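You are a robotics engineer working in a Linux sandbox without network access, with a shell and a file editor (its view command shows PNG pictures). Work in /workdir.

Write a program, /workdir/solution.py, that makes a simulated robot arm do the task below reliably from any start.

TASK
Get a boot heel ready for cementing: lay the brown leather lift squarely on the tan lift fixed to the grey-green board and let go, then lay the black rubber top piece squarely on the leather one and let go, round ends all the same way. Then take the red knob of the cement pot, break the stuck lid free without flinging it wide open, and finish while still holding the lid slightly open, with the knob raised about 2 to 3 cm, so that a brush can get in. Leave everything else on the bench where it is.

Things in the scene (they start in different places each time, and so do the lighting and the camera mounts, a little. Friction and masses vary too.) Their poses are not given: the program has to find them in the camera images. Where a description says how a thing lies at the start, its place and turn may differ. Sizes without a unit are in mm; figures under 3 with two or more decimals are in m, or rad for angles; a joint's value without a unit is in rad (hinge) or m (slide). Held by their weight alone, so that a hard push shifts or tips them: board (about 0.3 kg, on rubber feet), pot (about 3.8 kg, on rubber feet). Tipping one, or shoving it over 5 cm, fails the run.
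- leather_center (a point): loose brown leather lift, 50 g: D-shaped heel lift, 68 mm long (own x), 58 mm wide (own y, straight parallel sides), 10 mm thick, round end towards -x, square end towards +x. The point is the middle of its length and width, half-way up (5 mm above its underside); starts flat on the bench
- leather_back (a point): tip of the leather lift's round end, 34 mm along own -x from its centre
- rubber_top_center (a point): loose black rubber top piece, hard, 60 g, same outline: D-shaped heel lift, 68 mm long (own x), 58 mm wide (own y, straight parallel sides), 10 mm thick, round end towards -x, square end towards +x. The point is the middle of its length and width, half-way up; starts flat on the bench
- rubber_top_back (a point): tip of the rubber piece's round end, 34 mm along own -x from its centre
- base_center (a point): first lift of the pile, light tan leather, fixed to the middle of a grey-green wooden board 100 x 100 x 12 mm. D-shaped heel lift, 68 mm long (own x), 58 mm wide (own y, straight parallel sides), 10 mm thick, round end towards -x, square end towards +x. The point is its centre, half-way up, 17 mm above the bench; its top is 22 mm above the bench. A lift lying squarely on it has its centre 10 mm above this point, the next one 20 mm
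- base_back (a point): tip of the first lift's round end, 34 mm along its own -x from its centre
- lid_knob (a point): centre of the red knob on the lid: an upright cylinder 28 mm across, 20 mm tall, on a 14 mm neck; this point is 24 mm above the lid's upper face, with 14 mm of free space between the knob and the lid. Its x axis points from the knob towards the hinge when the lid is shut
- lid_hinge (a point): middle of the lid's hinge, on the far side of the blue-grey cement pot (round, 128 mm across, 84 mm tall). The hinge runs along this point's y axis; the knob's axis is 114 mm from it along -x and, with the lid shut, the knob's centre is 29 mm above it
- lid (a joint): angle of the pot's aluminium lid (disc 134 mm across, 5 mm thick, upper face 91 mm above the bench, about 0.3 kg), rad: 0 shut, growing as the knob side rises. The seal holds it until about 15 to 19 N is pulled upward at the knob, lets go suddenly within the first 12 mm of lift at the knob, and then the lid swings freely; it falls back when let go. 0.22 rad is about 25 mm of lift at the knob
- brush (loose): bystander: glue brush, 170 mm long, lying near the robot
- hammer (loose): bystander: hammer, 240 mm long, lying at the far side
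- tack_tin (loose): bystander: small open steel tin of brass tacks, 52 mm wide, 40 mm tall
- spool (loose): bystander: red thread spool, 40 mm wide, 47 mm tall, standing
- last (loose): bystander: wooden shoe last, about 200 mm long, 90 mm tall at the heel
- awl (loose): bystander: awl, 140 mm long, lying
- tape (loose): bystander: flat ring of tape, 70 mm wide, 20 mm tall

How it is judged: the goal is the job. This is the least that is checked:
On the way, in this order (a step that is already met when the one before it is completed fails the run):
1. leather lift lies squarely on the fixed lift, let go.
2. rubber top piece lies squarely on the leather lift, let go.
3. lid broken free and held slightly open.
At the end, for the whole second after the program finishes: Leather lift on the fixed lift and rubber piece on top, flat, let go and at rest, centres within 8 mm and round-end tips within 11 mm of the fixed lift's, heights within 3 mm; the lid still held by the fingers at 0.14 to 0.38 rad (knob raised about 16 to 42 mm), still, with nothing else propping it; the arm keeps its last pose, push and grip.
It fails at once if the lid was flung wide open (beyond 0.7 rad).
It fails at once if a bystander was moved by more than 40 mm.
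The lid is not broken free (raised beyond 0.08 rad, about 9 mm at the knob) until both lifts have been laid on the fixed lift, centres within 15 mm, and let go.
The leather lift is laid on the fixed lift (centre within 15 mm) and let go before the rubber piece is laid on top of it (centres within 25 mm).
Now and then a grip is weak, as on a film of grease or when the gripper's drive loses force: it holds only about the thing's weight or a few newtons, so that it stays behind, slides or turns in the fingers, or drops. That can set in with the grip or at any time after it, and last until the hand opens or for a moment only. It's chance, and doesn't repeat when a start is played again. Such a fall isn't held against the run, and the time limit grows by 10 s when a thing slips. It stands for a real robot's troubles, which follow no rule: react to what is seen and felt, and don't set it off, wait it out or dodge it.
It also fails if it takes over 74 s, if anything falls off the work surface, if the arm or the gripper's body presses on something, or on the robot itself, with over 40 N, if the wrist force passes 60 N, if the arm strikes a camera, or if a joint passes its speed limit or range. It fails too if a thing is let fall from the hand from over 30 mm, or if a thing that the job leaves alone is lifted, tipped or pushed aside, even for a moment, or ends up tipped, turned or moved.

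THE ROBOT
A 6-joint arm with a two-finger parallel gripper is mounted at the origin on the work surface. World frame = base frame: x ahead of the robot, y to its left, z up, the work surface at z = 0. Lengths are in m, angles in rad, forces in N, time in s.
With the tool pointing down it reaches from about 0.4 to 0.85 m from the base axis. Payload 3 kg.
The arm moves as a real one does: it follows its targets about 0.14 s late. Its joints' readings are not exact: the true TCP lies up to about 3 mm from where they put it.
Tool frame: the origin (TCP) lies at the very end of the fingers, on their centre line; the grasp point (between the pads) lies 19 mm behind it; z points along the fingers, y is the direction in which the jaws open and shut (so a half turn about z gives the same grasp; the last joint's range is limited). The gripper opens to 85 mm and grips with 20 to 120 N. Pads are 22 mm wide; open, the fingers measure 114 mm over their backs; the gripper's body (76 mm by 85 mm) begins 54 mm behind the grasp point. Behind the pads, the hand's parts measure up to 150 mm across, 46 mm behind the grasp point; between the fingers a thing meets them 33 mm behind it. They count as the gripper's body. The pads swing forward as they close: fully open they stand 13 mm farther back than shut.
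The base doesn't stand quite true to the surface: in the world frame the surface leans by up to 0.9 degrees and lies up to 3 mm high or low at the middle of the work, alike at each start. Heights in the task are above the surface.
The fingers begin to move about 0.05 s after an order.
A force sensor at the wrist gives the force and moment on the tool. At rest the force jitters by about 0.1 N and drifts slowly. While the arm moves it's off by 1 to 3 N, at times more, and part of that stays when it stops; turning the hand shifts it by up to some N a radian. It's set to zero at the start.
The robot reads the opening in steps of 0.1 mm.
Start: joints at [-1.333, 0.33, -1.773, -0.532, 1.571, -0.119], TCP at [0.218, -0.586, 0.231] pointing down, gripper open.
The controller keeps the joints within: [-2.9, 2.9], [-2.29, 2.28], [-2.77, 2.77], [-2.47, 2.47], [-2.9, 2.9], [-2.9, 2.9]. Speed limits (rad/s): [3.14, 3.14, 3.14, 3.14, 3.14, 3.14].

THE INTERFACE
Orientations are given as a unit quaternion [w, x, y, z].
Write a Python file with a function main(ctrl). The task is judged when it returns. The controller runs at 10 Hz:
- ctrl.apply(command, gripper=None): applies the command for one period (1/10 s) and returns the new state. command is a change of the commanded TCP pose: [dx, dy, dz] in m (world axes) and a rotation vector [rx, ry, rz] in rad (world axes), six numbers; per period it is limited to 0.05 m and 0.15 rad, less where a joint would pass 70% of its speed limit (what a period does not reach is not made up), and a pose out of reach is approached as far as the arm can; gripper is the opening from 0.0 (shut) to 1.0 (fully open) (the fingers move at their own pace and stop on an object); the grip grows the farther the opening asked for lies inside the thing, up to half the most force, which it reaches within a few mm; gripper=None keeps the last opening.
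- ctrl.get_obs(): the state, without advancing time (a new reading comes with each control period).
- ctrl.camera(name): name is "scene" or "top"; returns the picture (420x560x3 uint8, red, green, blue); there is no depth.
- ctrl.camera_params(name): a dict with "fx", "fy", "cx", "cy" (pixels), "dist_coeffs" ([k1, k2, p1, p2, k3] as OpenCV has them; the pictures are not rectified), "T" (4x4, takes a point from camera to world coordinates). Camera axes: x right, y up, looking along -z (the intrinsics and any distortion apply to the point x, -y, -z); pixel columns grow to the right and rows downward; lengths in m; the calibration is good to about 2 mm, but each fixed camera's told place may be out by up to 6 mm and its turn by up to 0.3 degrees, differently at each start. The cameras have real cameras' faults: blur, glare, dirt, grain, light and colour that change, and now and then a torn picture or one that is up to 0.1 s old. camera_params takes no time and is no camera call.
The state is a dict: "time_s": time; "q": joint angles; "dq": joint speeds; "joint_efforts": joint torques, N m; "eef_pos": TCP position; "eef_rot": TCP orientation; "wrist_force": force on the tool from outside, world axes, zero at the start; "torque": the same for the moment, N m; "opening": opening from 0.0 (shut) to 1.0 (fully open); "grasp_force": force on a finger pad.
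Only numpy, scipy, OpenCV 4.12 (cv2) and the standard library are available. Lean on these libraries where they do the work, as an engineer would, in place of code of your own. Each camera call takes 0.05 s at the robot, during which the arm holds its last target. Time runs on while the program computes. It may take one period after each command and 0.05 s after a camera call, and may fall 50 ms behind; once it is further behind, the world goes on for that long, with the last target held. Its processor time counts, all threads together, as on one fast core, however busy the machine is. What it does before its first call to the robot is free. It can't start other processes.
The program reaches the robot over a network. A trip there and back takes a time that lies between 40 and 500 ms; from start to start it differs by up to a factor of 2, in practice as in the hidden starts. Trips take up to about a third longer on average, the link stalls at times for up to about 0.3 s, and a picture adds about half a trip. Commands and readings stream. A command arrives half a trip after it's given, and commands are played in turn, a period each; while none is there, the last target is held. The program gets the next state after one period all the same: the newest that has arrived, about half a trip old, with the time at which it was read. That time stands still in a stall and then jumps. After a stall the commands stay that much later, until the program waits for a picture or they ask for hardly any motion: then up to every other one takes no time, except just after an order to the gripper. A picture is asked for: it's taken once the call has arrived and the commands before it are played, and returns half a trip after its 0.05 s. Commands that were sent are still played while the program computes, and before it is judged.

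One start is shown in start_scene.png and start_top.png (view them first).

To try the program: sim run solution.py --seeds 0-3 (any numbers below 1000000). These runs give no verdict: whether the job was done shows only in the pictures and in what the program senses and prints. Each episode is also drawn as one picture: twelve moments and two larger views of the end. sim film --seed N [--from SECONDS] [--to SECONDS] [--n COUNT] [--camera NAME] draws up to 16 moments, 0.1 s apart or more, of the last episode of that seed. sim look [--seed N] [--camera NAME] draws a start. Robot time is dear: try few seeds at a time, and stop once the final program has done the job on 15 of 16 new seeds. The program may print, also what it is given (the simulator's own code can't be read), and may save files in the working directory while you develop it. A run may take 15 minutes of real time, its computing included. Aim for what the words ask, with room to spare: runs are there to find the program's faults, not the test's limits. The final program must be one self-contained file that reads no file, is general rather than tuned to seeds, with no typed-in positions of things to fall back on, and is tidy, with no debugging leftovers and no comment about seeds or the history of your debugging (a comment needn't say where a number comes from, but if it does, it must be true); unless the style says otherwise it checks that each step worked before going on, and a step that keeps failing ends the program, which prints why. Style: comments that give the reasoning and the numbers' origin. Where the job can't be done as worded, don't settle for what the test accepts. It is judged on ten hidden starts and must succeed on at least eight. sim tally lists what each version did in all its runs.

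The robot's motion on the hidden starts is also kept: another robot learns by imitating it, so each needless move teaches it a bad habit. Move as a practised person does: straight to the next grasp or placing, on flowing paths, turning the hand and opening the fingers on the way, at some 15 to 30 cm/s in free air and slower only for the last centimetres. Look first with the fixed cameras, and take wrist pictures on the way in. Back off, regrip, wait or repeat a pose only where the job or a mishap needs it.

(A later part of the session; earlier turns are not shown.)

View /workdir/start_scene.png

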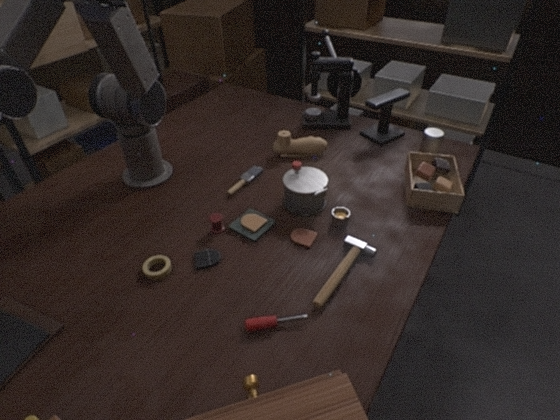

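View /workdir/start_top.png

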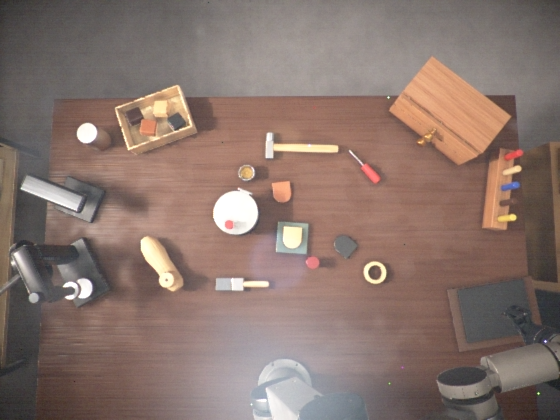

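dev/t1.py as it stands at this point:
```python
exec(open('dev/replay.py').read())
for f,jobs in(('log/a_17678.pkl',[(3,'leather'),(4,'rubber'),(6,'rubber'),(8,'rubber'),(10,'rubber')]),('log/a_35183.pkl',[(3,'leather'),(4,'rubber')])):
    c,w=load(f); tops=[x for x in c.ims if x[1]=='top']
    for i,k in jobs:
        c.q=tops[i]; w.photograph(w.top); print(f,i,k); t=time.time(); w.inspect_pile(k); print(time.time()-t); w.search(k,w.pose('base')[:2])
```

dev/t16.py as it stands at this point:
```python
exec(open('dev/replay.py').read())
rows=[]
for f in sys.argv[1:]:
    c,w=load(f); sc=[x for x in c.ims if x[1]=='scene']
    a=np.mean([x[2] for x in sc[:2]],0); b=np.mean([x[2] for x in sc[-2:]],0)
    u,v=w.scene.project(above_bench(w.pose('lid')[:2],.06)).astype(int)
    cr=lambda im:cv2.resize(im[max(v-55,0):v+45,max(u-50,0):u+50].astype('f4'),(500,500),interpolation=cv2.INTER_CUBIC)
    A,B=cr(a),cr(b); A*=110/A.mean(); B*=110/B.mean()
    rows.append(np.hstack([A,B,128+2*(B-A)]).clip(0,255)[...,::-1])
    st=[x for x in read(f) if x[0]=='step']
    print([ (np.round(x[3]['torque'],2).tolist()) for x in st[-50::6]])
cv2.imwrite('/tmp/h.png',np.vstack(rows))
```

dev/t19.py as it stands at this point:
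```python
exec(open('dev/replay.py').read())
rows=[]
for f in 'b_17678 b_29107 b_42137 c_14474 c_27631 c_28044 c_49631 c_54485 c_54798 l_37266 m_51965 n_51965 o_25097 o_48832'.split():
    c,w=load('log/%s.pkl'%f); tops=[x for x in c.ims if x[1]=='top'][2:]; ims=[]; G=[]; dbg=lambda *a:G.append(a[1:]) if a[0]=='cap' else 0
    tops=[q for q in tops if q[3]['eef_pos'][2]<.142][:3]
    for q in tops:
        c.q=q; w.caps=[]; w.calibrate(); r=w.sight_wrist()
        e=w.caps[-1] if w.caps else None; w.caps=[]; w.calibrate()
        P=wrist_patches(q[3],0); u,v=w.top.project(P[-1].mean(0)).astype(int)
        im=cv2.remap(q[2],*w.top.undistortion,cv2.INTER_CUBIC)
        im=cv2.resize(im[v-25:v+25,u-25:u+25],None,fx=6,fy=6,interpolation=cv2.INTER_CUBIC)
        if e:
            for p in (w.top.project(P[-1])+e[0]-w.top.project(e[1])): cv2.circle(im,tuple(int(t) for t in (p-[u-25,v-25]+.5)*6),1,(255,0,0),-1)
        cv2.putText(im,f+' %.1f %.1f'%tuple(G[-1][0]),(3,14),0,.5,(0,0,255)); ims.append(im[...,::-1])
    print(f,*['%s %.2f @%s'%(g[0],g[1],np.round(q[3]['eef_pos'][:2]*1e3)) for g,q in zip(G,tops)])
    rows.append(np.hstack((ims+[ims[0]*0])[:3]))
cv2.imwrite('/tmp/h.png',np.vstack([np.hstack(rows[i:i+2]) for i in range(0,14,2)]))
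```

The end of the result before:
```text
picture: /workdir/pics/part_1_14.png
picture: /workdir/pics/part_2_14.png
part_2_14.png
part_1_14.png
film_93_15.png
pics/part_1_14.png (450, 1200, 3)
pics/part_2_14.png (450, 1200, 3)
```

```bash
cd /workdir && cat > dev/t20.py <<'EOF'
exec(open('dev/replay.py').read())
c,w=load('log/o_48832.pkl'); out=[]
for cam,f in((w.scene,'pics/part_1_14.png'),(w.top,'pics/part_2_14.png')):
    im=cv2.imread(f)[:,:600]; u,v=(cam.project(above_bench(w.pose('base')[:2],.03))*600/560).astype(int)
    out.append(cv2.resize(im[v-35:v+35,u-35:u+35],None,fx=10,fy=10,interpolation=cv2.INTER_CUBIC))
cv2.imwrite('/tmp/h.png',np.hstack(out))
EOF
OMP_NUM_THREADS=1 python3 dev/t20.py
```

View /tmp/h.png

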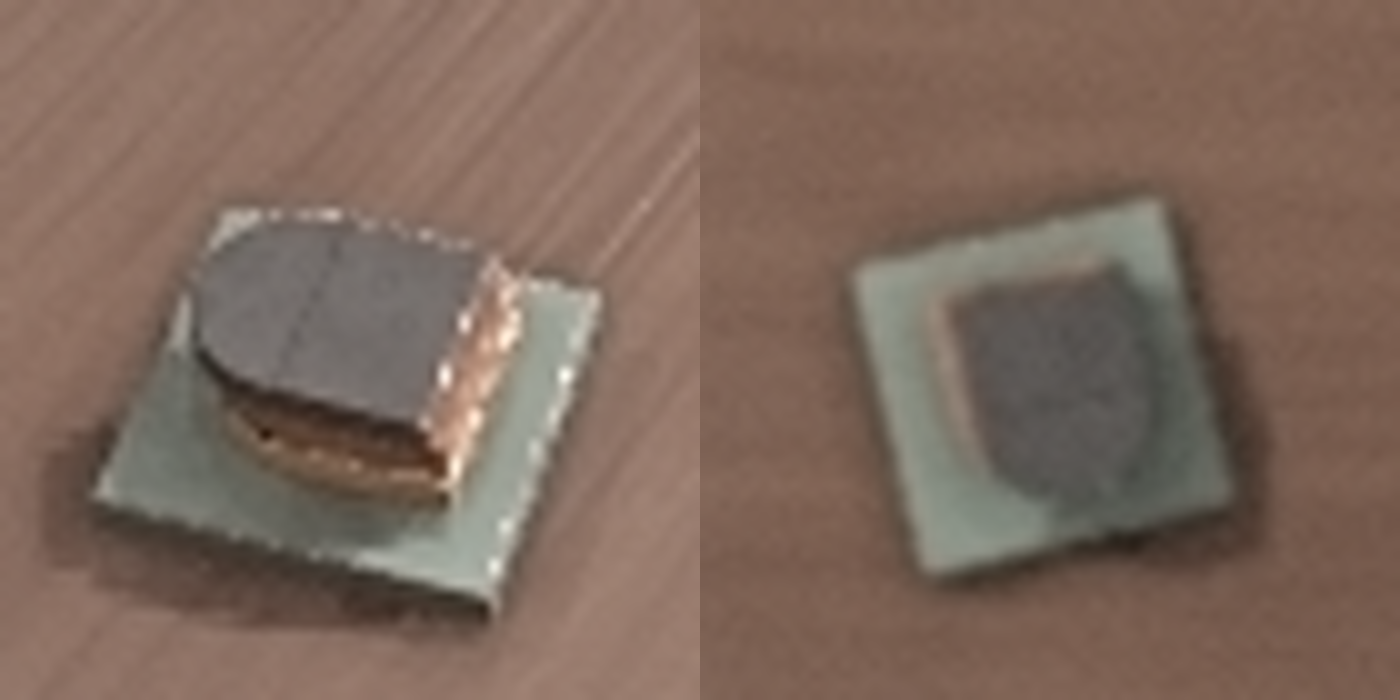

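```bash
cd /workdir && cat > dev/t20.py <<'EOF'
exec(open('dev/replay.py').read())
c,w=load('log/o_48832.pkl'); out=[]; out2=[]
tops=[x for x in c.ims if x[1]=='top']; sc=[x for x in c.ims if x[1]=='scene']
for cam,f,own in((w.scene,'pics/part_1_14.png',np.mean([x[2] for x in sc[-2:]],0)),(w.top,'pics/part_2_14.png',tops[-1][2])):
    im=cv2.resize(cv2.imread(f)[:,:600],(560,420),interpolation=cv2.INTER_AREA)[...,::-1]
    b0=w.seen['base'].pose_in(cam); print(cam.name,cam.position*1e3,b0*1e3,c.p[cam.name]['dist_coeffs'])
    for pic,o in((im,out),(own,out2)):
        cam.develop([pic]); pile=lambda p,d:board_patches(p)+prism(placed(LIFT,p),.022,.032)+prism(placed(LIFT,d),.032,.042)
        b=r=b0
        for i in range(3):
            b=refine(cam,lambda p:board_patches(p)[:2]+pile(b,r)[2:],b,region=lambda p:board_patches(p)[:2])
            r=refine(cam,lambda d:pile(b,d),r,region=lambda d:pile(b,d)[-2:],margin=3)
        print((b-b0)*1e3,placed((r-b)[:2],[0,0,-b[2]])*1e3)
        u,v=cam.project(above_bench(b[:2],.03)).astype(int)
        z=cv2.remap(np.float32(pic),*cam.undistortion,cv2.INTER_CUBIC); z=cv2.resize(z[v-30:v+30,u-30:u+30],None,fx=12,fy=12,interpolation=cv2.INTER_CUBIC); z=(255*(z.clip(0)/z.max())**.8).astype('u1')
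        for P,col in((above_bench(placed(BOARD,b),.012),(0,0,255)),(above_bench(placed(LIFT,b),.042),(0,255,0)),(above_bench(placed(LIFT,r),.042),(255,0,0))):
            cv2.polylines(z,[np.int32((cam.project(P)-[u-30,v-30]+.5)*12)],True,col)
        o.append(z[...,::-1])
cv2.imwrite('/tmp/h.png',np.vstack([np.hstack(out),np.hstack(out2)]))
EOF
OMP_NUM_THREADS=1 python3 dev/t20.py
```

View /tmp/h.png

```text
scene [ 971.8 -669.4  753. ] [ 633.8 -118.8  263.7] [-0.  0.  0.  0.  0.]
[-2.8  2.3 -8.6] [-8.2 -1.2]
[ 0.7 -1.4 -9.2] [-8.9 -0.9]
top [ 448.6  -17.9 1245.9] [ 633.7 -118.7  255.1] [-0.1  0.1 -0.   0.  -0. ]
[-5.2  5.4 -0.4] [-10.1  -4.9]
[0.6 0.8 0.2] [-9.3 -5. ]
```

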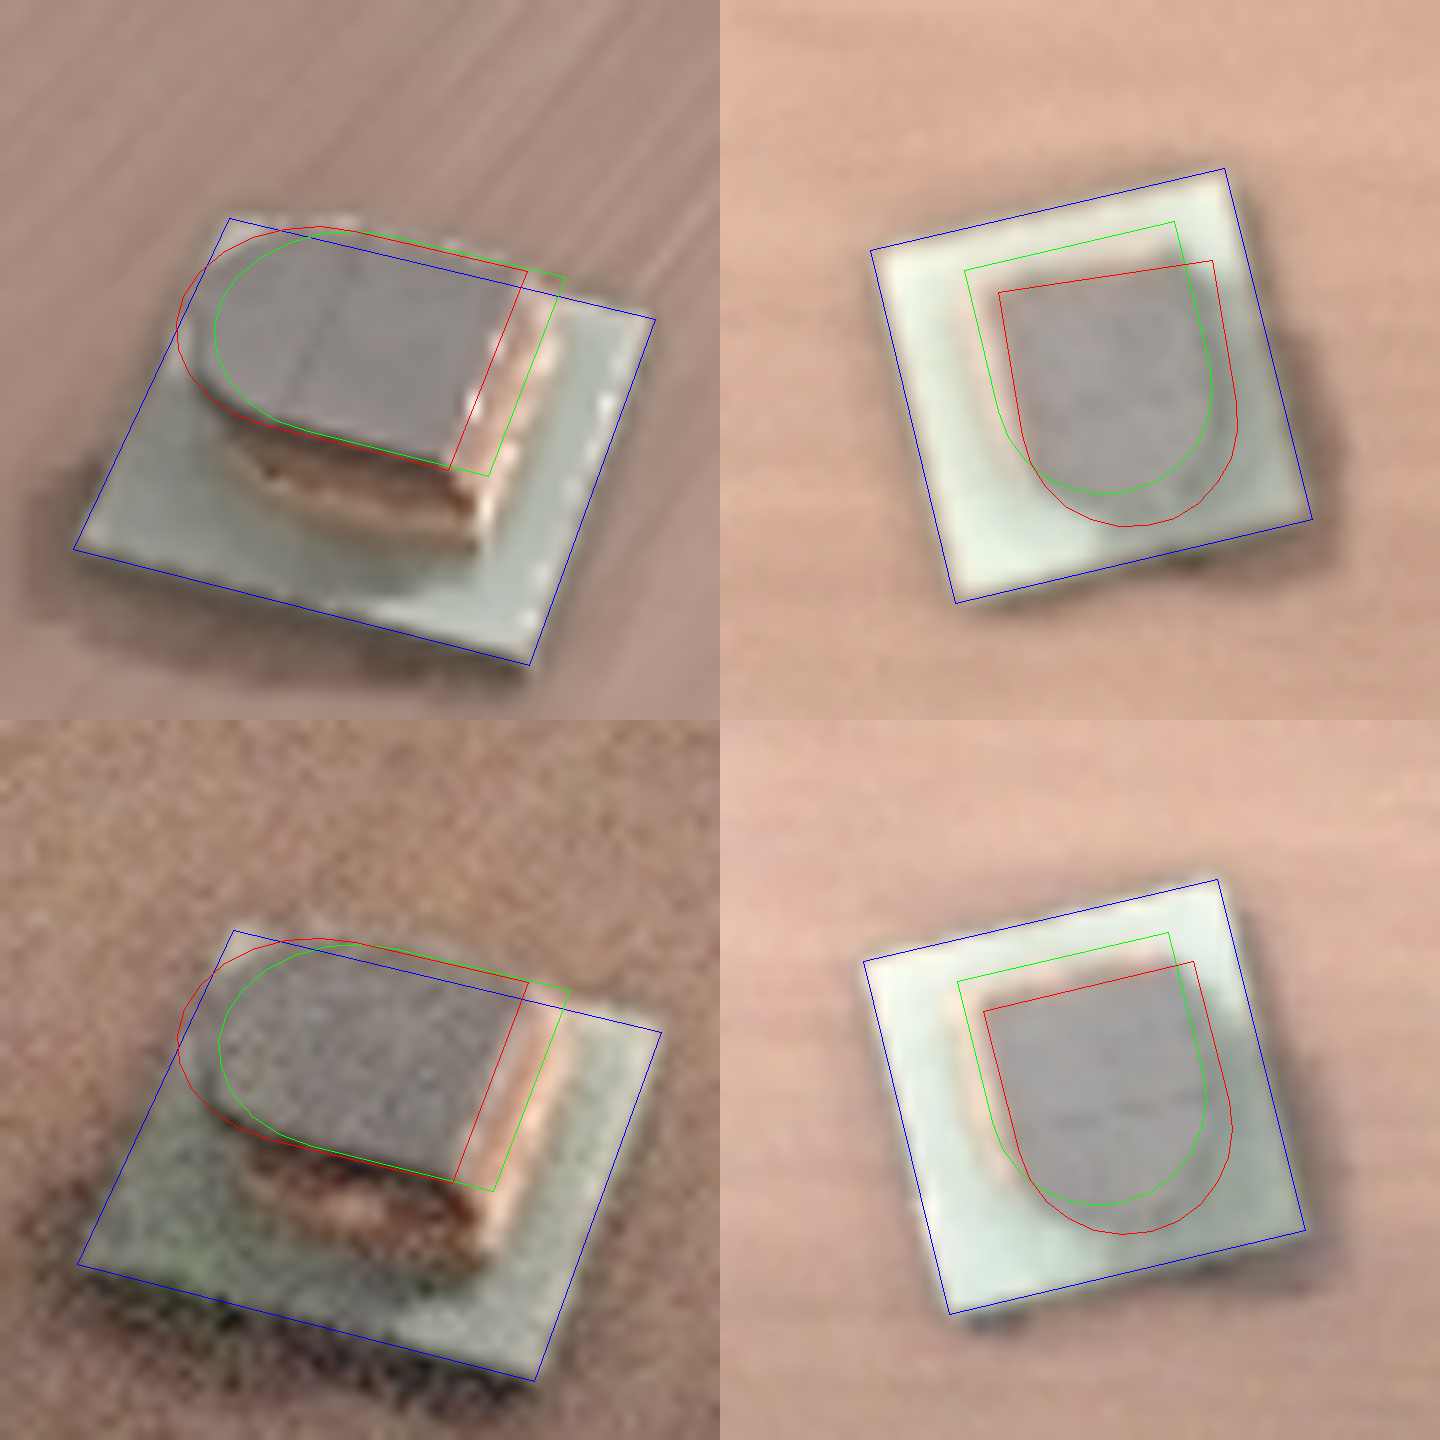

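```bash
cd /workdir && cat > dev/capset.py <<'EOF'
exec(open('dev/replay.py').read())
D=[]
for f in sorted(glob.glob('log/*.pkl')):
    try: c,w=load(f)
    except Exception as e: print(f,e); continue
    w.top.correct(np.zeros(6)); seen=[]
    for q in [x for x in c.ims if x[1]=='top'][2:]:
        o=q[3]
        if np.abs(o['dq']).max()>.05 or np.linalg.norm(tool_tilt(o))>.03 or o['eef_pos'][2]>.16 or o['eef_pos'][1]<-.42: continue
        D.append(dict(id=f.split('_')[1][:5],f=f,p=c.p['top'],im=q[2],o=o,back=w.backdrop[w.top,'leather']))
pickle.dump(D,open('/tmp/caps.pkl','wb')); import collections; print(len(D),collections.Counter(d['id'] for d in D))
EOF
OMP_NUM_THREADS=1 python3 dev/capset.py
cat > dev/t21.py <<'EOF'
exec(open('dev/replay.py').read())
D=pickle.load(open('/tmp/caps.pkl','rb')); ims=[]
for d in [d for d in D if d['id'] in('48832','25097','54485','37266','49631','27631')][::2][:18]:
    cam=Camera('top',d['p']); u,v=cam.project(wrist_patches(d['o'],0)[-1].mean(0)).astype(int)
    im=cv2.remap(d['im'],*cam.undistortion,cv2.INTER_CUBIC); ims.append(cv2.resize(im[v-20:v+22,u-20:u+22],None,fx=8,fy=8,interpolation=cv2.INTER_CUBIC)[...,::-1])
cv2.imwrite('/tmp/h.png',np.vstack([np.hstack(ims[i:i+5]) for i in range(0,len(ims)//5*5,5)]))
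EOF
OMP_NUM_THREADS=1 python3 dev/t21.py
```

View /tmp/h.png

```text
153 Counter({'17678': 56, '35183': 39, '24640': 8, '37266': 6, '51965': 6, '48832': 6, '18734': 5, '29107': 3, '42137': 3, '14474': 3, '27631': 3, '28044': 3, '49631': 3, '54485': 3, '54798': 3, '25097': 3})
```

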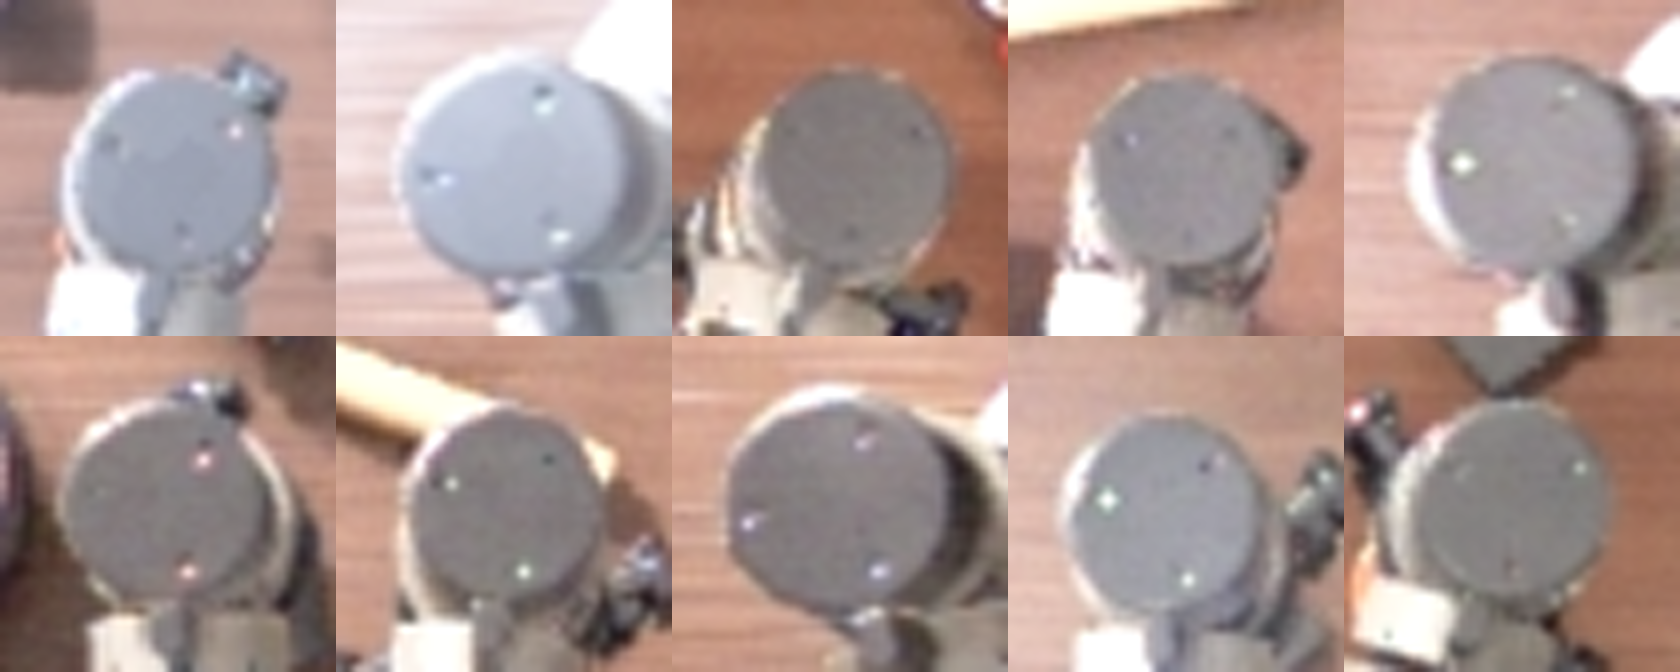

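```bash
cd /workdir && cat > dev/capexp.py <<'EOF'
exec(open('dev/replay.py').read())
import os,collections
D=pickle.load(open('/tmp/caps.pkl','rb'))
for d in D:
    cam=Camera('top',d['p']); cam.develop([d['im']]); d['cam']=cam; d['P']=wrist_patches(d['o'],0)[-1].mean(0)
def old(d):
    cam=d['cam']; draw=partial(wrist_patches,d['o']); work=Patchwork(cam,cam.silhouette(draw(0)[2:],6),d['back'])
    trials=np.mgrid[-2:3,-2:3].reshape(2,-1).T*.004; costs=[work.cost(draw(t)) for t in trials]; d['coarse']=trials[np.argmin(costs)]
    return refine(cam,draw,d['coarse'],lambda e:draw(e)[2:],3,d['back'])
if os.path.exists('/tmp/old.pkl'): O=pickle.load(open('/tmp/old.pkl','rb'))
else: O=[(old(d),d['coarse']) for d in D]; pickle.dump(O,open('/tmp/old.pkl','wb'))
for d,o in zip(D,O): d['old'],d['coarse']=o
def score(name,fn,verbose=False):
    t=time.process_time(); E=np.array([fn(d) for d in D])*1e3; t=(time.process_time()-t)/len(D); G=collections.defaultdict(list)
    for i,d in enumerate(D): G[d['id']].append(i)
    big=[];small=[];par=[]
    for k,I in G.items():
        A=[]
        for i in I:
            r=D[i]['P']-D[i]['cam'].position; s=r[:2]/-r[2]; A+=[[1,0,s[0],-s[1]],[0,1,s[1],s[0]]]
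        A=np.array(A); b=E[I].ravel(); W=np.diag([0,0,.3,.3]); H=np.linalg.solve(A.T@A+W@W,A.T); x=H@b; r=b-A@x; dof=len(b)-np.trace(A@H)
        (big if len(I)>20 else small).append(np.sqrt(r@r/dof)); par.append(x[2])
        if verbose: print(k,x,round(np.sqrt(r@r/dof),2),r.reshape(-1,2).tolist().__len__(),E[I][:8].round(1).tolist())
    s=np.array(small); print('%-28s big %s small rms %.2f max %.2f  dh %.1f  vs old %s  %.0f ms'%(name,np.round(big,2).tolist(),np.sqrt((s**2).mean()),s.max(),np.mean(par),(E-np.array([d['old'] for d in D])*1e3).mean(0),t*1e3)); return E
def spl(th,n):
    u=(th[:,None]/(2*np.pi)*n-np.arange(n)+n/2)%n-n/2; return np.maximum(1-np.abs(u),0)
def polar(d,rf=.0275,rc=.0304,nr=8,no=10,w=2.,out=2.5,ridge=.3,back=False,whitening=True,inner=0):
    cam=d['cam']; P=d['P']; p0=cam.project(P); mm=np.linalg.norm(cam.project(P+[.01,0,0])-p0)/.01; c=cam.project(P+[*d['old'],0])
    for it in range(3):
        g=np.mgrid[-20:21,-20:21].reshape(2,-1).T+np.round(c).astype(int); rr=np.linalg.norm(g-c,axis=1); g=g[(rr<rc*mm+out)&(rr>inner*mm)]
        Y=cam.picture[g[:,1],g[:,0]].astype(float); Y=Y-Y.mean(0); v=g-c; th=np.arctan2(v[:,1],v[:,0]); Sr,So=spl(th,nr),spl(th,no); B=d['back'][g[:,1],g[:,0]]; B=B-B.mean(0)
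        def mis(c,wt):
            rho=np.linalg.norm(g-c,axis=1)[:,None]; f=expit(w*(rf*mm-rho)); k=expit(w*(rc*mm-rho))
            A=np.hstack([k,k*v/12,(k-f)*Sr,(1-k)*So]); Z=Y-((1-k)*B if back else 0); Aw=A*wt[:,None]**2
            lam=np.r_[.01,1,1,[ridge]*nr,[.01]*no]; co=np.linalg.solve(Aw.T@A+np.diag(lam),Aw.T@Z)
            return np.vstack([(Z-A@co),np.sqrt(lam)[:,None]*co])
        wt=np.ones(len(g)); m=mis(c,wt)[:len(g)]; Wh=np.linalg.cholesky(np.linalg.inv(np.cov(m.T)+1e-5*np.eye(3))) if whitening else np.eye(3)/m.std()
        if it: wt=(1+((m@Wh)**2).sum(1)/5)**-.5
        ww=np.r_[wt,np.ones(3+nr+no)][:,None]
        c=c+least_squares(lambda x:(mis(c+x-10,wt)@Wh*ww).ravel(),[10.,10.],method='lm',diff_step=.002,xtol=.002,ftol=1e-3).x-10
    r=np.linalg.solve(cam.projection,[*c,1]); return (cam.position+r*(P[2]-cam.position[2])/r[2]-P)[:2]
if __name__=='__main__':
    score('old',lambda d:d['old'],True)
    for kw in [{},dict(rf=.026,rc=.030),dict(rf=.028,rc=.032),dict(rf=.027,rc=.031),dict(ridge=3),dict(ridge=.05),dict(back=True),dict(whitening=False),dict(w=3),dict(no=16,nr=12),dict(out=1.5),dict(ridge=1e3,rc=.029),dict(ridge=1e3,rc=.0304)]:
        score(str(kw),partial(polar,**kw))
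EOF
OMP_NUM_THREADS=1 python3 dev/capexp.py
```

```text
17678 [-2.8  6.5 -2.4 -2.3] 0.92 56 [[-3.4, 7.3], [-1.6, 5.4], [-0.0, 4.2], [-4.5, 6.2], [-3.5, 4.7], [-3.3, 6.7], [-3.0, 5.4], [-4.3, 5.9]]
35183 [ 5.3  0.1  1.5 -4.9] 1.05 39 [[4.5, -1.1], [6.5, -0.4], [5.5, 2.1], [4.8, 0.3], [4.7, -1.4], [5.2, -2.1], [4.9, -2.2], [7.3, 0.2]]
18734 [-3.5 -0.1 -3.7 -4.6] 0.89 5 [[-4.8, -1.3], [-4.2, 2.9], [-5.1, -1.7], [-4.1, 1.0], [-1.8, -1.8]]
29107 [ 5.2 -0.7  2.3  1.4] 0.59 3 [[5.7, -1.4], [5.8, -1.6], [4.6, 0.5]]
42137 [ 0.7 -4.   2.5 -1.5] 0.68 3 [[0.0, -5.5], [1.5, -3.2], [1.3, -2.9]]
14474 [-2.1 -2.2 -1.4  2. ] 0.85 3 [[-3.1, -1.6], [-1.0, -2.3], [-3.2, -2.5]]
27631 [ 0.1 -1.2 -4.  -1.3] 0.7 3 [[-0.4, -0.7], [-1.3, -0.6], [0.6, -3.4]]
28044 [ 7.4  1.3 -5.7 -2. ] 1.71 3 [[4.9, 2.7], [8.1, 1.7], [8.0, -2.1]]
49631 [ 0.4 -4.1  2.6 -0.9] 0.5 3 [[-0.5, -5.2], [0.9, -4.3], [0.8, -3.1]]
54485 [ 0.2 -4.   0.2  0.7] 0.57 3 [[0.1, -3.4], [0.1, -4.8], [0.1, -3.5]]
54798 [-3.2 -3.9  1.2  0.9] 0.46 3 [[-3.7, -3.9], [-2.4, -3.8], [-3.7, -3.4]]
24640 [-5.9 -3.2  1.2  3.5] 1.56 8 [[-6.0, -6.3], [-4.6, 0.7], [-4.4, -4.3], [-4.4, -4.4], [-5.6, -3.9], [-5.7, -2.7], [-6.3, -1.2], [-5.7, -4.3]]
37266 [ 1.9  0.8 -3.4 -1.4] 0.95 6 [[-0.0, 0.1], [3.3, 0.9], [1.4, -0.9], [0.1, 0.2], [2.9, 0.6], [1.4, -0.6]]
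51965 [ 4.2 -0.3  4.6 -1.9] 1.28 6 [[4.8, -1.4], [3.1, -0.3], [6.3, 2.5], [6.0, -2.8], [3.7, 0.7], [5.6, 2.0]]
48832 [-1.3  3.1  2.2  2.5] 1.85 6 [[-1.1, 1.7], [0.2, 6.4], [-2.5, 3.0], [-1.1, 1.7], [0.1, 6.4], [-2.6, 1.7]]
25097 [0.9 1.  0.2 2.1] 0.96 3 [[1.6, 0.0], [1.0, 2.5], [0.2, 1.5]]
old                          big [0.92, 1.05] small rms 1.06 max 1.85  dh -0.1  vs old [0. 0.]  0 ms
{}                           big [1.13, 1.13] small rms 0.97 max 1.44  dh 0.7  vs old [-0.3  0.1]  7 ms
{'rf': 0.026, 'rc': 0.03}    big [1.41, 1.32] small rms 1.11 max 1.90  dh 1.6  vs old [-0.  0.]  7 ms
{'rf': 0.028, 'rc': 0.032}   big [1.01, 1.0] small rms 0.92 max 1.32  dh -2.2  vs old [-0.8  0.1]  8 ms
{'rf': 0.027, 'rc': 0.031}   big [1.23, 1.09] small rms 1.02 max 1.61  dh 0.1  vs old [-0.3  0.1]  8 ms
{'ridge': 3}                 big [0.9, 1.16] small rms 0.96 max 1.89  dh 0.4  vs old [-0.5  0.2]  8 ms
{'ridge': 0.05}              big [1.26, 1.19] small rms 1.05 max 1.70  dh 1.0  vs old [-0.2  0. ]  8 ms
{'back': True}               big [0.73, 1.16] small rms 1.05 max 1.86  dh 0.5  vs old [-0.1  0.2]  8 ms
{'whitening': False}         big [1.43, 1.19] small rms 1.29 max 2.62  dh 0.4  vs old [-0.4  0.2]  8 ms
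{'w': 3}                     big [1.09, 1.16] small rms 0.97 max 1.49  dh 1.0  vs old [-0.2  0.1]  8 ms
{'no': 16, 'nr': 12}         big [1.02, 1.2] small rms 1.01 max 1.60  dh 0.6  vs old [-0.3  0.1]  9 ms
{'out': 1.5}                 big [0.85, 1.16] small rms 0.96 max 1.70  dh -0.1  vs old [-0.7  0.2]  7 ms
{'ridge': 1000.0, 'rc': 0.029} big [0.85, 1.57] small rms 1.15 max 2.68  dh 1.0  vs old [-0.4 -0. ]  7 ms
{'ridge': 1000.0, 'rc': 0.0304} big [0.87, 1.28] small rms 0.99 max 2.08  dh 0.3  vs old [-0.5  0.3]  7 ms
```

```bash
cd /workdir && cat > dev/capexp2.py <<'EOF'
__name__='x'
exec(open('dev/capexp.py').read())
import itertools
for rf,rc,ridge,back,out in itertools.product((.028,.0295),(.031,.0325),(.3,1.5),(0,1),(1.2,2.5)):
    score(str((rf,rc,ridge,back,out)),partial(polar,rf=rf,rc=rc,ridge=ridge,back=back,out=out))
score('x',partial(polar,rf=.028,rc=.032,ridge=.7),True)
score('avg',lambda d:(d['old']+polar(d,rf=.028,rc=.032,ridge=.7))/2)
EOF
OMP_NUM_THREADS=1 python3 dev/capexp2.py
```

```text
(0.028, 0.031, 0.3, 0, 1.2)  big [0.74, 1.09] small rms 1.04 max 2.13  dh -1.1  vs old [-0.9  0.3]  8 ms
(0.028, 0.031, 0.3, 0, 2.5)  big [1.05, 1.04] small rms 0.87 max 1.26  dh -0.2  vs old [-0.6  0.2]  9 ms
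(0.028, 0.031, 0.3, 1, 1.2)  big [0.79, 1.16] small rms 1.07 max 1.81  dh -1.4  vs old [-0.8  0.4]  8 ms
(0.028, 0.031, 0.3, 1, 2.5)  big [0.68, 1.06] small rms 0.94 max 1.61  dh -0.4  vs old [-0.4  0.3]  9 ms
(0.028, 0.031, 1.5, 0, 1.2)  big [0.7, 1.25] small rms 1.04 max 1.85  dh -1.7  vs old [-1.   0.4]  8 ms
(0.028, 0.031, 1.5, 0, 2.5)  big [0.93, 1.02] small rms 0.95 max 1.58  dh -0.2  vs old [-0.6  0.3]  9 ms
(0.028, 0.031, 1.5, 1, 1.2)  big [0.82, 1.26] small rms 1.17 max 2.24  dh -1.9  vs old [-0.9  0.4]  8 ms
(0.028, 0.031, 1.5, 1, 2.5)  big [0.67, 1.07] small rms 1.01 max 1.97  dh -0.3  vs old [-0.5  0.3]  8 ms
(0.028, 0.0325, 0.3, 0, 1.2) big [0.87, 1.2] small rms 1.03 max 1.76  dh -2.9  vs old [-1.2  0.2]  10 ms
(0.028, 0.0325, 0.3, 0, 2.5) big [0.95, 0.91] small rms 0.93 max 1.34  dh -3.1  vs old [-0.9  0.2]  10 ms
(0.028, 0.0325, 0.3, 1, 1.2) big [0.82, 1.06] small rms 1.08 max 2.06  dh -3.3  vs old [-1.   0.5]  9 ms
(0.028, 0.0325, 0.3, 1, 2.5) big [0.71, 0.92] small rms 0.98 max 1.41  dh -3.1  vs old [-0.9  0.4]  9 ms
(0.028, 0.0325, 1.5, 0, 1.2) big [0.82, 1.32] small rms 1.23 max 1.96  dh -3.0  vs old [-1.3  0.6]  9 ms
(0.028, 0.0325, 1.5, 0, 2.5) big [0.9, 1.01] small rms 1.05 max 1.59  dh -3.0  vs old [-1.   0.4]  9 ms
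(0.028, 0.0325, 1.5, 1, 1.2) big [0.84, 1.19] small rms 1.26 max 2.30  dh -3.2  vs old [-1.2  0.7]  8 ms
(0.028, 0.0325, 1.5, 1, 2.5) big [0.7, 0.96] small rms 1.06 max 1.58  dh -3.0  vs old [-0.9  0.5]  8 ms
(0.0295, 0.031, 0.3, 0, 1.2) big [0.68, 1.15] small rms 1.02 max 1.81  dh -1.7  vs old [-1.   0.4]  7 ms
(0.0295, 0.031, 0.3, 0, 2.5) big [0.83, 0.99] small rms 0.90 max 1.44  dh -0.6  vs old [-0.7  0.2]  7 ms
(0.0295, 0.031, 0.3, 1, 1.2) big [0.78, 1.16] small rms 1.18 max 2.29  dh -1.9  vs old [-0.9  0.4]  7 ms
(0.0295, 0.031, 0.3, 1, 2.5) big [0.63, 1.03] small rms 1.00 max 1.89  dh -0.7  vs old [-0.6  0.3]  7 ms
(0.0295, 0.031, 1.5, 0, 1.2) big [0.75, 1.33] small rms 1.11 max 2.07  dh -2.0  vs old [-1.   0.5]  7 ms
(0.0295, 0.031, 1.5, 0, 2.5) big [0.87, 1.05] small rms 0.97 max 1.80  dh -0.4  vs old [-0.6  0.3]  7 ms
(0.0295, 0.031, 1.5, 1, 1.2) big [0.88, 1.4] small rms 1.29 max 2.50  dh -2.1  vs old [-0.9  0.5]  7 ms
(0.0295, 0.031, 1.5, 1, 2.5) big [0.7, 1.12] small rms 1.07 max 2.27  dh -0.6  vs old [-0.5  0.4]  7 ms
(0.0295, 0.0325, 0.3, 0, 1.2) big [0.71, 1.13] small rms 1.12 max 2.00  dh -2.3  vs old [-1.1  0.5]  8 ms
(0.0295, 0.0325, 0.3, 0, 2.5) big [0.78, 0.94] small rms 0.95 max 1.40  dh -2.7  vs old [-1.   0.3]  8 ms
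(0.0295, 0.0325, 0.3, 1, 1.2) big [0.74, 1.12] small rms 1.19 max 2.46  dh -2.5  vs old [-1.1  0.7]  8 ms
(0.0295, 0.0325, 0.3, 1, 2.5) big [0.65, 0.92] small rms 1.01 max 1.62  dh -2.7  vs old [-0.9  0.5]  8 ms
(0.0295, 0.0325, 1.5, 0, 1.2) big [0.93, 1.34] small rms 1.29 max 1.94  dh -3.1  vs old [-1.4  0.6]  7 ms
(0.0295, 0.0325, 1.5, 0, 2.5) big [0.9, 1.08] small rms 1.09 max 1.64  dh -2.6  vs old [-1.1  0.5]  8 ms
(0.0295, 0.0325, 1.5, 1, 1.2) big [0.92, 1.33] small rms 1.32 max 2.41  dh -3.2  vs old [-1.3  0.7]  8 ms
(0.0295, 0.0325, 1.5, 1, 2.5) big [0.72, 1.04] small rms 1.11 max 1.72  dh -2.6  vs old [-1.   0.6]  8 ms
17678 [-3.4  7.1 -6.9 -3.9] 0.97 56 [[-5.1, 7.3], [-3.4, 5.7], [-0.7, 2.7], [-8.5, 6.3], [-2.2, 4.4], [-6.2, 5.1], [-2.4, 5.2], [-7.8, 4.8]]
35183 [ 4.8 -0.5 -0.8 -4.9] 1.02 39 [[3.5, -1.3], [6.6, -1.3], [5.8, -0.3], [3.9, -0.7], [3.4, -0.4], [4.0, -1.1], [3.4, -1.1], [6.1, -0.2]]
18734 [-4.   0.3 -6.1 -6. ] 1.14 5 [[-6.0, -0.7], [-4.6, 3.9], [-6.4, -1.8], [-5.0, 2.4], [-1.4, -2.8]]
29107 [ 5.4  0.  -0.8  0.1] 1.1 3 [[4.9, -1.0], [6.3, 1.1], [4.9, 0.1]]
42137 [ 0.7 -3.6  0.2 -3.3] 0.51 3 [[-0.9, -4.0], [1.5, -3.7], [2.3, -3.5]]
14474 [-2.5 -2.5 -3.3  1.4] 0.85 3 [[-3.2, -2.3], [-1.8, -1.5], [-3.8, -4.0]]
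27631 [-0.9 -1.4 -4.7 -2.8] 1.22 3 [[-2.2, -0.4], [-2.4, -1.4], [0.4, -4.4]]
28044 [ 6.2  1.3 -4.  -6.6] 1.39 3 [[3.1, 1.8], [6.1, 0.4], [9.4, -0.9]]
49631 [ 0.2 -3.6  1.2 -2. ] 0.31 3 [[-0.7, -3.8], [0.0, -4.5], [0.9, -2.9]]
54485 [ 0.5 -3.8  0.2 -0.1] 1.05 3 [[-0.0, -3.1], [0.7, -5.1], [1.1, -3.1]]
54798 [-3.1 -3.3  2.4 -0.2] 1.45 3 [[-2.3, -4.9], [-3.8, -3.0], [-2.5, -1.3]]
24640 [-5.8 -1.8 -2.4 -2. ] 0.92 8 [[-7.1, -3.3], [-6.1, -0.7], [-5.0, -0.6], [-6.1, -0.6], [-6.7, -0.9], [-6.6, -0.7], [-7.1, -1.9], [-4.9, -3.3]]
37266 [-0.2  1.6 -4.6 -5. ] 0.69 6 [[-2.6, 0.3], [0.6, 1.0], [1.2, -1.1], [-2.4, 0.1], [0.4, 0.6], [1.2, -0.9]]
51965 [ 1.8  2.9 -1.5 -4.1] 0.86 6 [[-0.2, 3.1], [2.9, 2.0], [3.2, 3.3], [0.3, 2.6], [3.3, 1.3], [3.7, 1.3]]
48832 [-2.6  3.4 -1.1  0.4] 0.8 6 [[-2.7, 3.3], [-3.1, 4.6], [-2.8, 2.9], [-2.7, 3.3], [-3.1, 4.6], [-2.4, 1.8]]
25097 [-0.3  0.7 -1.8  1.5] 0.81 3 [[-0.9, 0.8], [0.1, 2.1], [-0.9, -0.2]]
x                            big [0.97, 1.02] small rms 0.98 max 1.45  dh -2.1  vs old [-0.9  0.2]  8 ms
avg                          big [0.83, 0.98] small rms 0.89 max 1.46  dh -1.1  vs old [-0.4  0.1]  8 ms
```

```bash
cd /workdir && ls -lt pics | head -40; cat > dev/e2e.py <<'EOF'
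__name__='x'
exec(open('dev/capexp.py').read())
def events(L):
    st=[x for x in L if x[0]=='step']; ev=[]; held=False
    for i,x in enumerate(st):
        o=x[3]
        if not held and o['grasp_force']>25 and o['opening']>.55: held=True; pick=o
        if held and o['grasp_force']<1: held=False; ev.append((pick,st[i-1][3]))
    return ev
def tp(o):
    x=tool_turn(o).apply([1,0,0]); return np.r_[o['eef_pos'][:2],np.arctan2(x[1],x[0])]
def predict(w,piece,pick,place):
    p=w.pose(piece); a,b=tp(pick),tp(place); rel=placed(p[:2]-a[:2],[0,0,-a[2]]); rel[1]=0
    base=w.pose('base'); return placed(placed(rel,b)-base[:2],[0,0,-base[2]])*1e3
def setcaps(w,ds,fn):
    w.caps=[]
    for d in ds: w.caps.append((d['cam'].project(d['P']+[*fn(d),0]),d['P']))
    w.calibrate()
LOGS='b_17678 b_29107 b_42137 c_14474 c_27631 c_28044 c_49631 c_54485 c_54798 l_24640 l_37266 m_51965 n_51965 o_25097 o_48832'.split()
R=[]
for f in LOGS:
    c,w=load('log/%s.pkl'%f); ev=events(read('log/%s.pkl'%f)); ds=[d for d in D if d['f']=='log/%s.pkl'%f]
    if len(ev)!=2: print(f,len(ev)); continue
    tops=[x for x in c.ims if x[1]=='top']; G=[]; dbg=lambda *a:G.append(a[1]) if a[0]=='fits' else 0
    pr={}
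    for name,fn in(('old',lambda d:d['old']),('pol',partial(polar,rf=.028,rc=.031,ridge=.3)),('polb',partial(polar,rf=.028,rc=.031,ridge=.3,back=True))):
        setcaps(w,ds,fn); pr[name]=[predict(w,k,*e) for k,e in zip(PIECES,ev)]
    qs=[[q for q in tops if ev[0][1]['time_s']<q[3]['time_s']<ev[1][0]['time_s']][-1 if f!='l_24640' else -2],tops[-1]]
    for k,q in zip(PIECES,qs):
        c.q=q; w.photograph(w.top); w.measure(k,[w.top],[w.seen['base'].pose_in(w.top)])
    for i,k in enumerate(PIECES):
        print(f,k.ljust(8),'meas',G[i][0][0],*['%s %s'%(n,p[i]) for n,p in pr.items()]); R.append(np.r_[i,G[i][0][0],np.concatenate([p[i] for p in pr.values()])])
R=np.array(R); np.save('/tmp/R.npy',R)
for i in(0,1):
    r=R[R[:,0]==i]
    for j,n in enumerate(pr):
        e=r[:,1:3]-r[:,3+2*j:5+2*j]; print(i,n,'mean',e.mean(0).round(2).tolist(),'sd',e.std(0).round(2).tolist(),'slope',[round(np.polyfit(r[:,3+2*j+a],r[:,1+a],1)[0],2) for a in(0,1)])
EOF
OMP_NUM_THREADS=1 python3 dev/e2e.py
```

```text
total 61600
-rw-r--r-- 1 agent agent  363936 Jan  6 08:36 part_2_14.png
-rw-r--r-- 1 agent agent  416718 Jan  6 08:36 part_1_14.png
-rw-r--r-- 1 agent agent 1778156 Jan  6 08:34 film_93_15.png
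-rw-r--r-- 1 agent agent 1826697 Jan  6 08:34 film_93_14.png
-rw-r--r-- 1 agent agent 1792377 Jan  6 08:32 film_91_14.png
-rw-r--r-- 1 agent agent 1842931 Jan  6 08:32 film_91_13.png
-rw-r--r-- 1 agent agent 1817944 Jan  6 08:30 film_89_13.png
-rw-r--r-- 1 agent agent 1799282 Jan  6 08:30 film_89_12.png
-rw-r--r-- 1 agent agent 1783530 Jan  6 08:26 film_87_12.png
-rw-r--r-- 1 agent agent 1880342 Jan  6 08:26 film_87_11.png
-rw-r--r-- 1 agent agent 1930166 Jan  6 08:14 film_85_1.png
-rw-r--r-- 1 agent agent 1954272 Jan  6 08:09 film_48_1.png
-rw-r--r-- 1 agent agent 1906812 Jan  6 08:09 film_48_0.png
-rw-r--r-- 1 agent agent 1506071 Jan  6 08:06 part_0_0.png
-rw-r--r-- 1 agent agent 1891940 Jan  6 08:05 film_46_1.png
-rw-r--r-- 1 agent agent 1872071 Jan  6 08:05 film_46_0.png
-rw-r--r-- 1 agent agent 1852854 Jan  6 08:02 film_44_10.png
-rw-r--r-- 1 agent agent 1918142 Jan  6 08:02 film_44_9.png
-rw-r--r-- 1 agent agent 1879980 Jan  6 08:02 film_44_8.png
-rw-r--r-- 1 agent agent 1915947 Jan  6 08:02 film_44_7.png
-rw-r--r-- 1 agent agent 1900361 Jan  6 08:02 film_44_6.png
-rw-r--r-- 1 agent agent 1881131 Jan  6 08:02 film_44_5.png
-rw-r--r-- 1 agent agent 1929718 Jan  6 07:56 film_38_4.png
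-rw-r--r-- 1 agent agent 1940303 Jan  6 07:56 film_38_3.png
-rw-r--r-- 1 agent agent 1952964 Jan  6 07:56 film_38_2.png
-rw-r--r-- 1 agent agent 1902228 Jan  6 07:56 film_38_1.png
-rw-r--r-- 1 agent agent 1940377 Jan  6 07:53 film_34_1.png
-rw-r--r-- 1 agent agent 1901141 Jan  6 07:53 film_34_0.png
-rw-r--r-- 1 agent agent 1909682 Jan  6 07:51 film_32_1.png
-rw-r--r-- 1 agent agent 1908550 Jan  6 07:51 film_32_0.png
-rw-r--r-- 1 agent agent 1882476 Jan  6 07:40 film_30_1.png
-rw-r--r-- 1 agent agent 1916149 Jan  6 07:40 film_30_0.png
-rw-r--r-- 1 agent agent 1930004 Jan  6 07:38 film_28_0.png
-rw-r--r-- 1 agent agent 1697030 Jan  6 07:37 film_27_10.png
-rw-r--r-- 1 agent agent 1789444 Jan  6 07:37 film_25_0.png
-rw-r--r-- 1 agent agent  284887 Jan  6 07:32 look_2.png
-rw-r--r-- 1 agent agent  410085 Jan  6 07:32 look_1.png
b_17678 leather  meas [-1.3  0.8] old [-0.5 -0.9] pol [-0.3 -0.5] polb [-0.3 -0.4]
b_17678 rubber   meas [-2.3  1.3] old [ 0.9 -1.4] pol [ 0.6 -1.1] polb [ 0.6 -1. ]
b_29107 leather  meas [-0.1  1.8] old [0.1 1. ] pol [0.1 1.4] polb [-0.2  2. ]
b_29107 rubber   meas [-0.4 -3.9] old [-0.5 -4.7] pol [-0.5 -3.8] polb [-0.6 -2.5]
b_42137 leather  meas [-1. -1.] old [-1.1 -1.3] pol [-1.6 -1.6] polb [-1.9 -1.6]
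b_42137 rubber   meas [-0.7 -1.6] old [ 0.9 -1.3] pol [ 0.9 -1.6] polb [ 0.6 -1.6]
c_14474 leather  meas [ 0.7 -0.8] old [ 0.3 -0.8] pol [ 0.2 -1.1] polb [ 0.3 -1.1]
c_14474 rubber   meas [-1.   0.5] old [ 0.5 -1.6] pol [ 0.8 -2.3] polb [ 0.8 -2.3]
c_27631 leather  meas [-0.4  1.4] old [0.8 0.4] pol [-0.9 -0.6] polb [-0.8 -0.5]
c_27631 rubber   meas [-1.2  0.5] old [1.2 0.4] pol [ 1.1 -0.5] polb [ 0.9 -0.4]
c_28044 leather  meas [ 0.2 -1.3] old [ 4.6 -1.5] pol [ 3.  -1.6] polb [ 4.4 -1.9]
c_28044 rubber   meas [-1.2 -2.4] old [ 0.8 -0.7] pol [ 0.  -0.8] polb [ 0.2 -1.1]
c_49631 leather  meas [1.4 0.8] old [ 1.8 -0. ] pol [1.5 0.2] polb [ 2.1 -0.5]
c_49631 rubber   meas [-0.7 -0.1] old [-0.  -0.2] pol [0.1 0.1] polb [ 0.  -0.6]
c_54485 leather  meas [-2.9  2.8] old [ 1.  -0.6] pol [0.6 0.1] polb [0.9 0. ]
c_54485 rubber   meas [ 1.3 -0.3] old [ 0.5 -0.2] pol [1.2 0.5] polb [0.9 0.4]
c_54798 leather  meas [0.7 0.8] old [-0.8  0.1] pol [0.3 0.4] polb [0.5 0.2]
c_54798 rubber   meas [ 2.3 -1. ] old [-1.8 -0. ] pol [-0.3  0.3] polb [-0.1  0.2]
l_24640 leather  meas [-3.2  0.3] old [-0.1  1.3] pol [-0.1  2. ] polb [-0.3  1.8]
l_24640 rubber   meas [ 2.6 -2.2] old [ 3.2 -2.1] pol [ 2.6 -1.4] polb [ 2.7 -1.6]
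l_37266 leather  meas [0.9 1.3] old [2.1 0.1] pol [-1.   0.4] polb [0.  0.5]
l_37266 rubber   meas [-2.1  0.3] old [-0.2 -0.7] pol [-1.  -0.4] polb [-0.7 -0.3]
m_51965 leather  meas [1.6 1.4] old [0.2 0.8] pol [1.1 3. ] polb [0.2 1.6]
m_51965 rubber   meas [-2.  -0.6] old [-0.7  0.8] pol [-4.2  3. ] polb [-2.4  1.6]
n_51965 leather  meas [2.  2.5] old [0.9 1.5] pol [1.8 3.8] polb [1.1 2.5]
n_51965 rubber   meas [-4. -1.] old [-0.2  0.4] pol [-4.   2.7] polb [-2.2  1.4]
o_25097 leather  meas [-0.8  1.1] old [-1.1  0.5] pol [-1.7 -0.3] polb [-1.7 -0.5]
o_25097 rubber   meas [-2.5  0.3] old [0.1 0.1] pol [-1.2 -0.7] polb [-1.2 -0.9]
o_48832 leather  meas [-1.3  1.7] old [1.4 0.5] pol [-1.3  1.3] polb [-1.4  1.2]
o_48832 rubber   meas [-3.4  0.1] old [-2.8 -1.8] pol [-4.6 -1.1] polb [-4.9 -1.2]
0 old mean [-0.86, 0.84] sd [1.82, 0.91] slope [np.float64(0.25), np.float64(0.8)]
0 pol mean [-0.35, 0.45] sd [1.52, 1.18] slope [np.float64(0.48), np.float64(0.48)]
0 polb mean [-0.42, 0.68] sd [1.73, 0.97] slope [np.float64(0.34), np.float64(0.61)]
1 old mean [-1.14, 0.18] sd [1.82, 1.28] slope [np.float64(0.53), np.float64(0.53)]
1 pol mean [-0.46, -0.21] sd [1.51, 1.8] slope [np.float64(0.63), np.float64(0.23)]
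1 polb mean [-0.67, -0.03] sd [1.37, 1.49] slope [np.float64(0.75), np.float64(0.31)]
```

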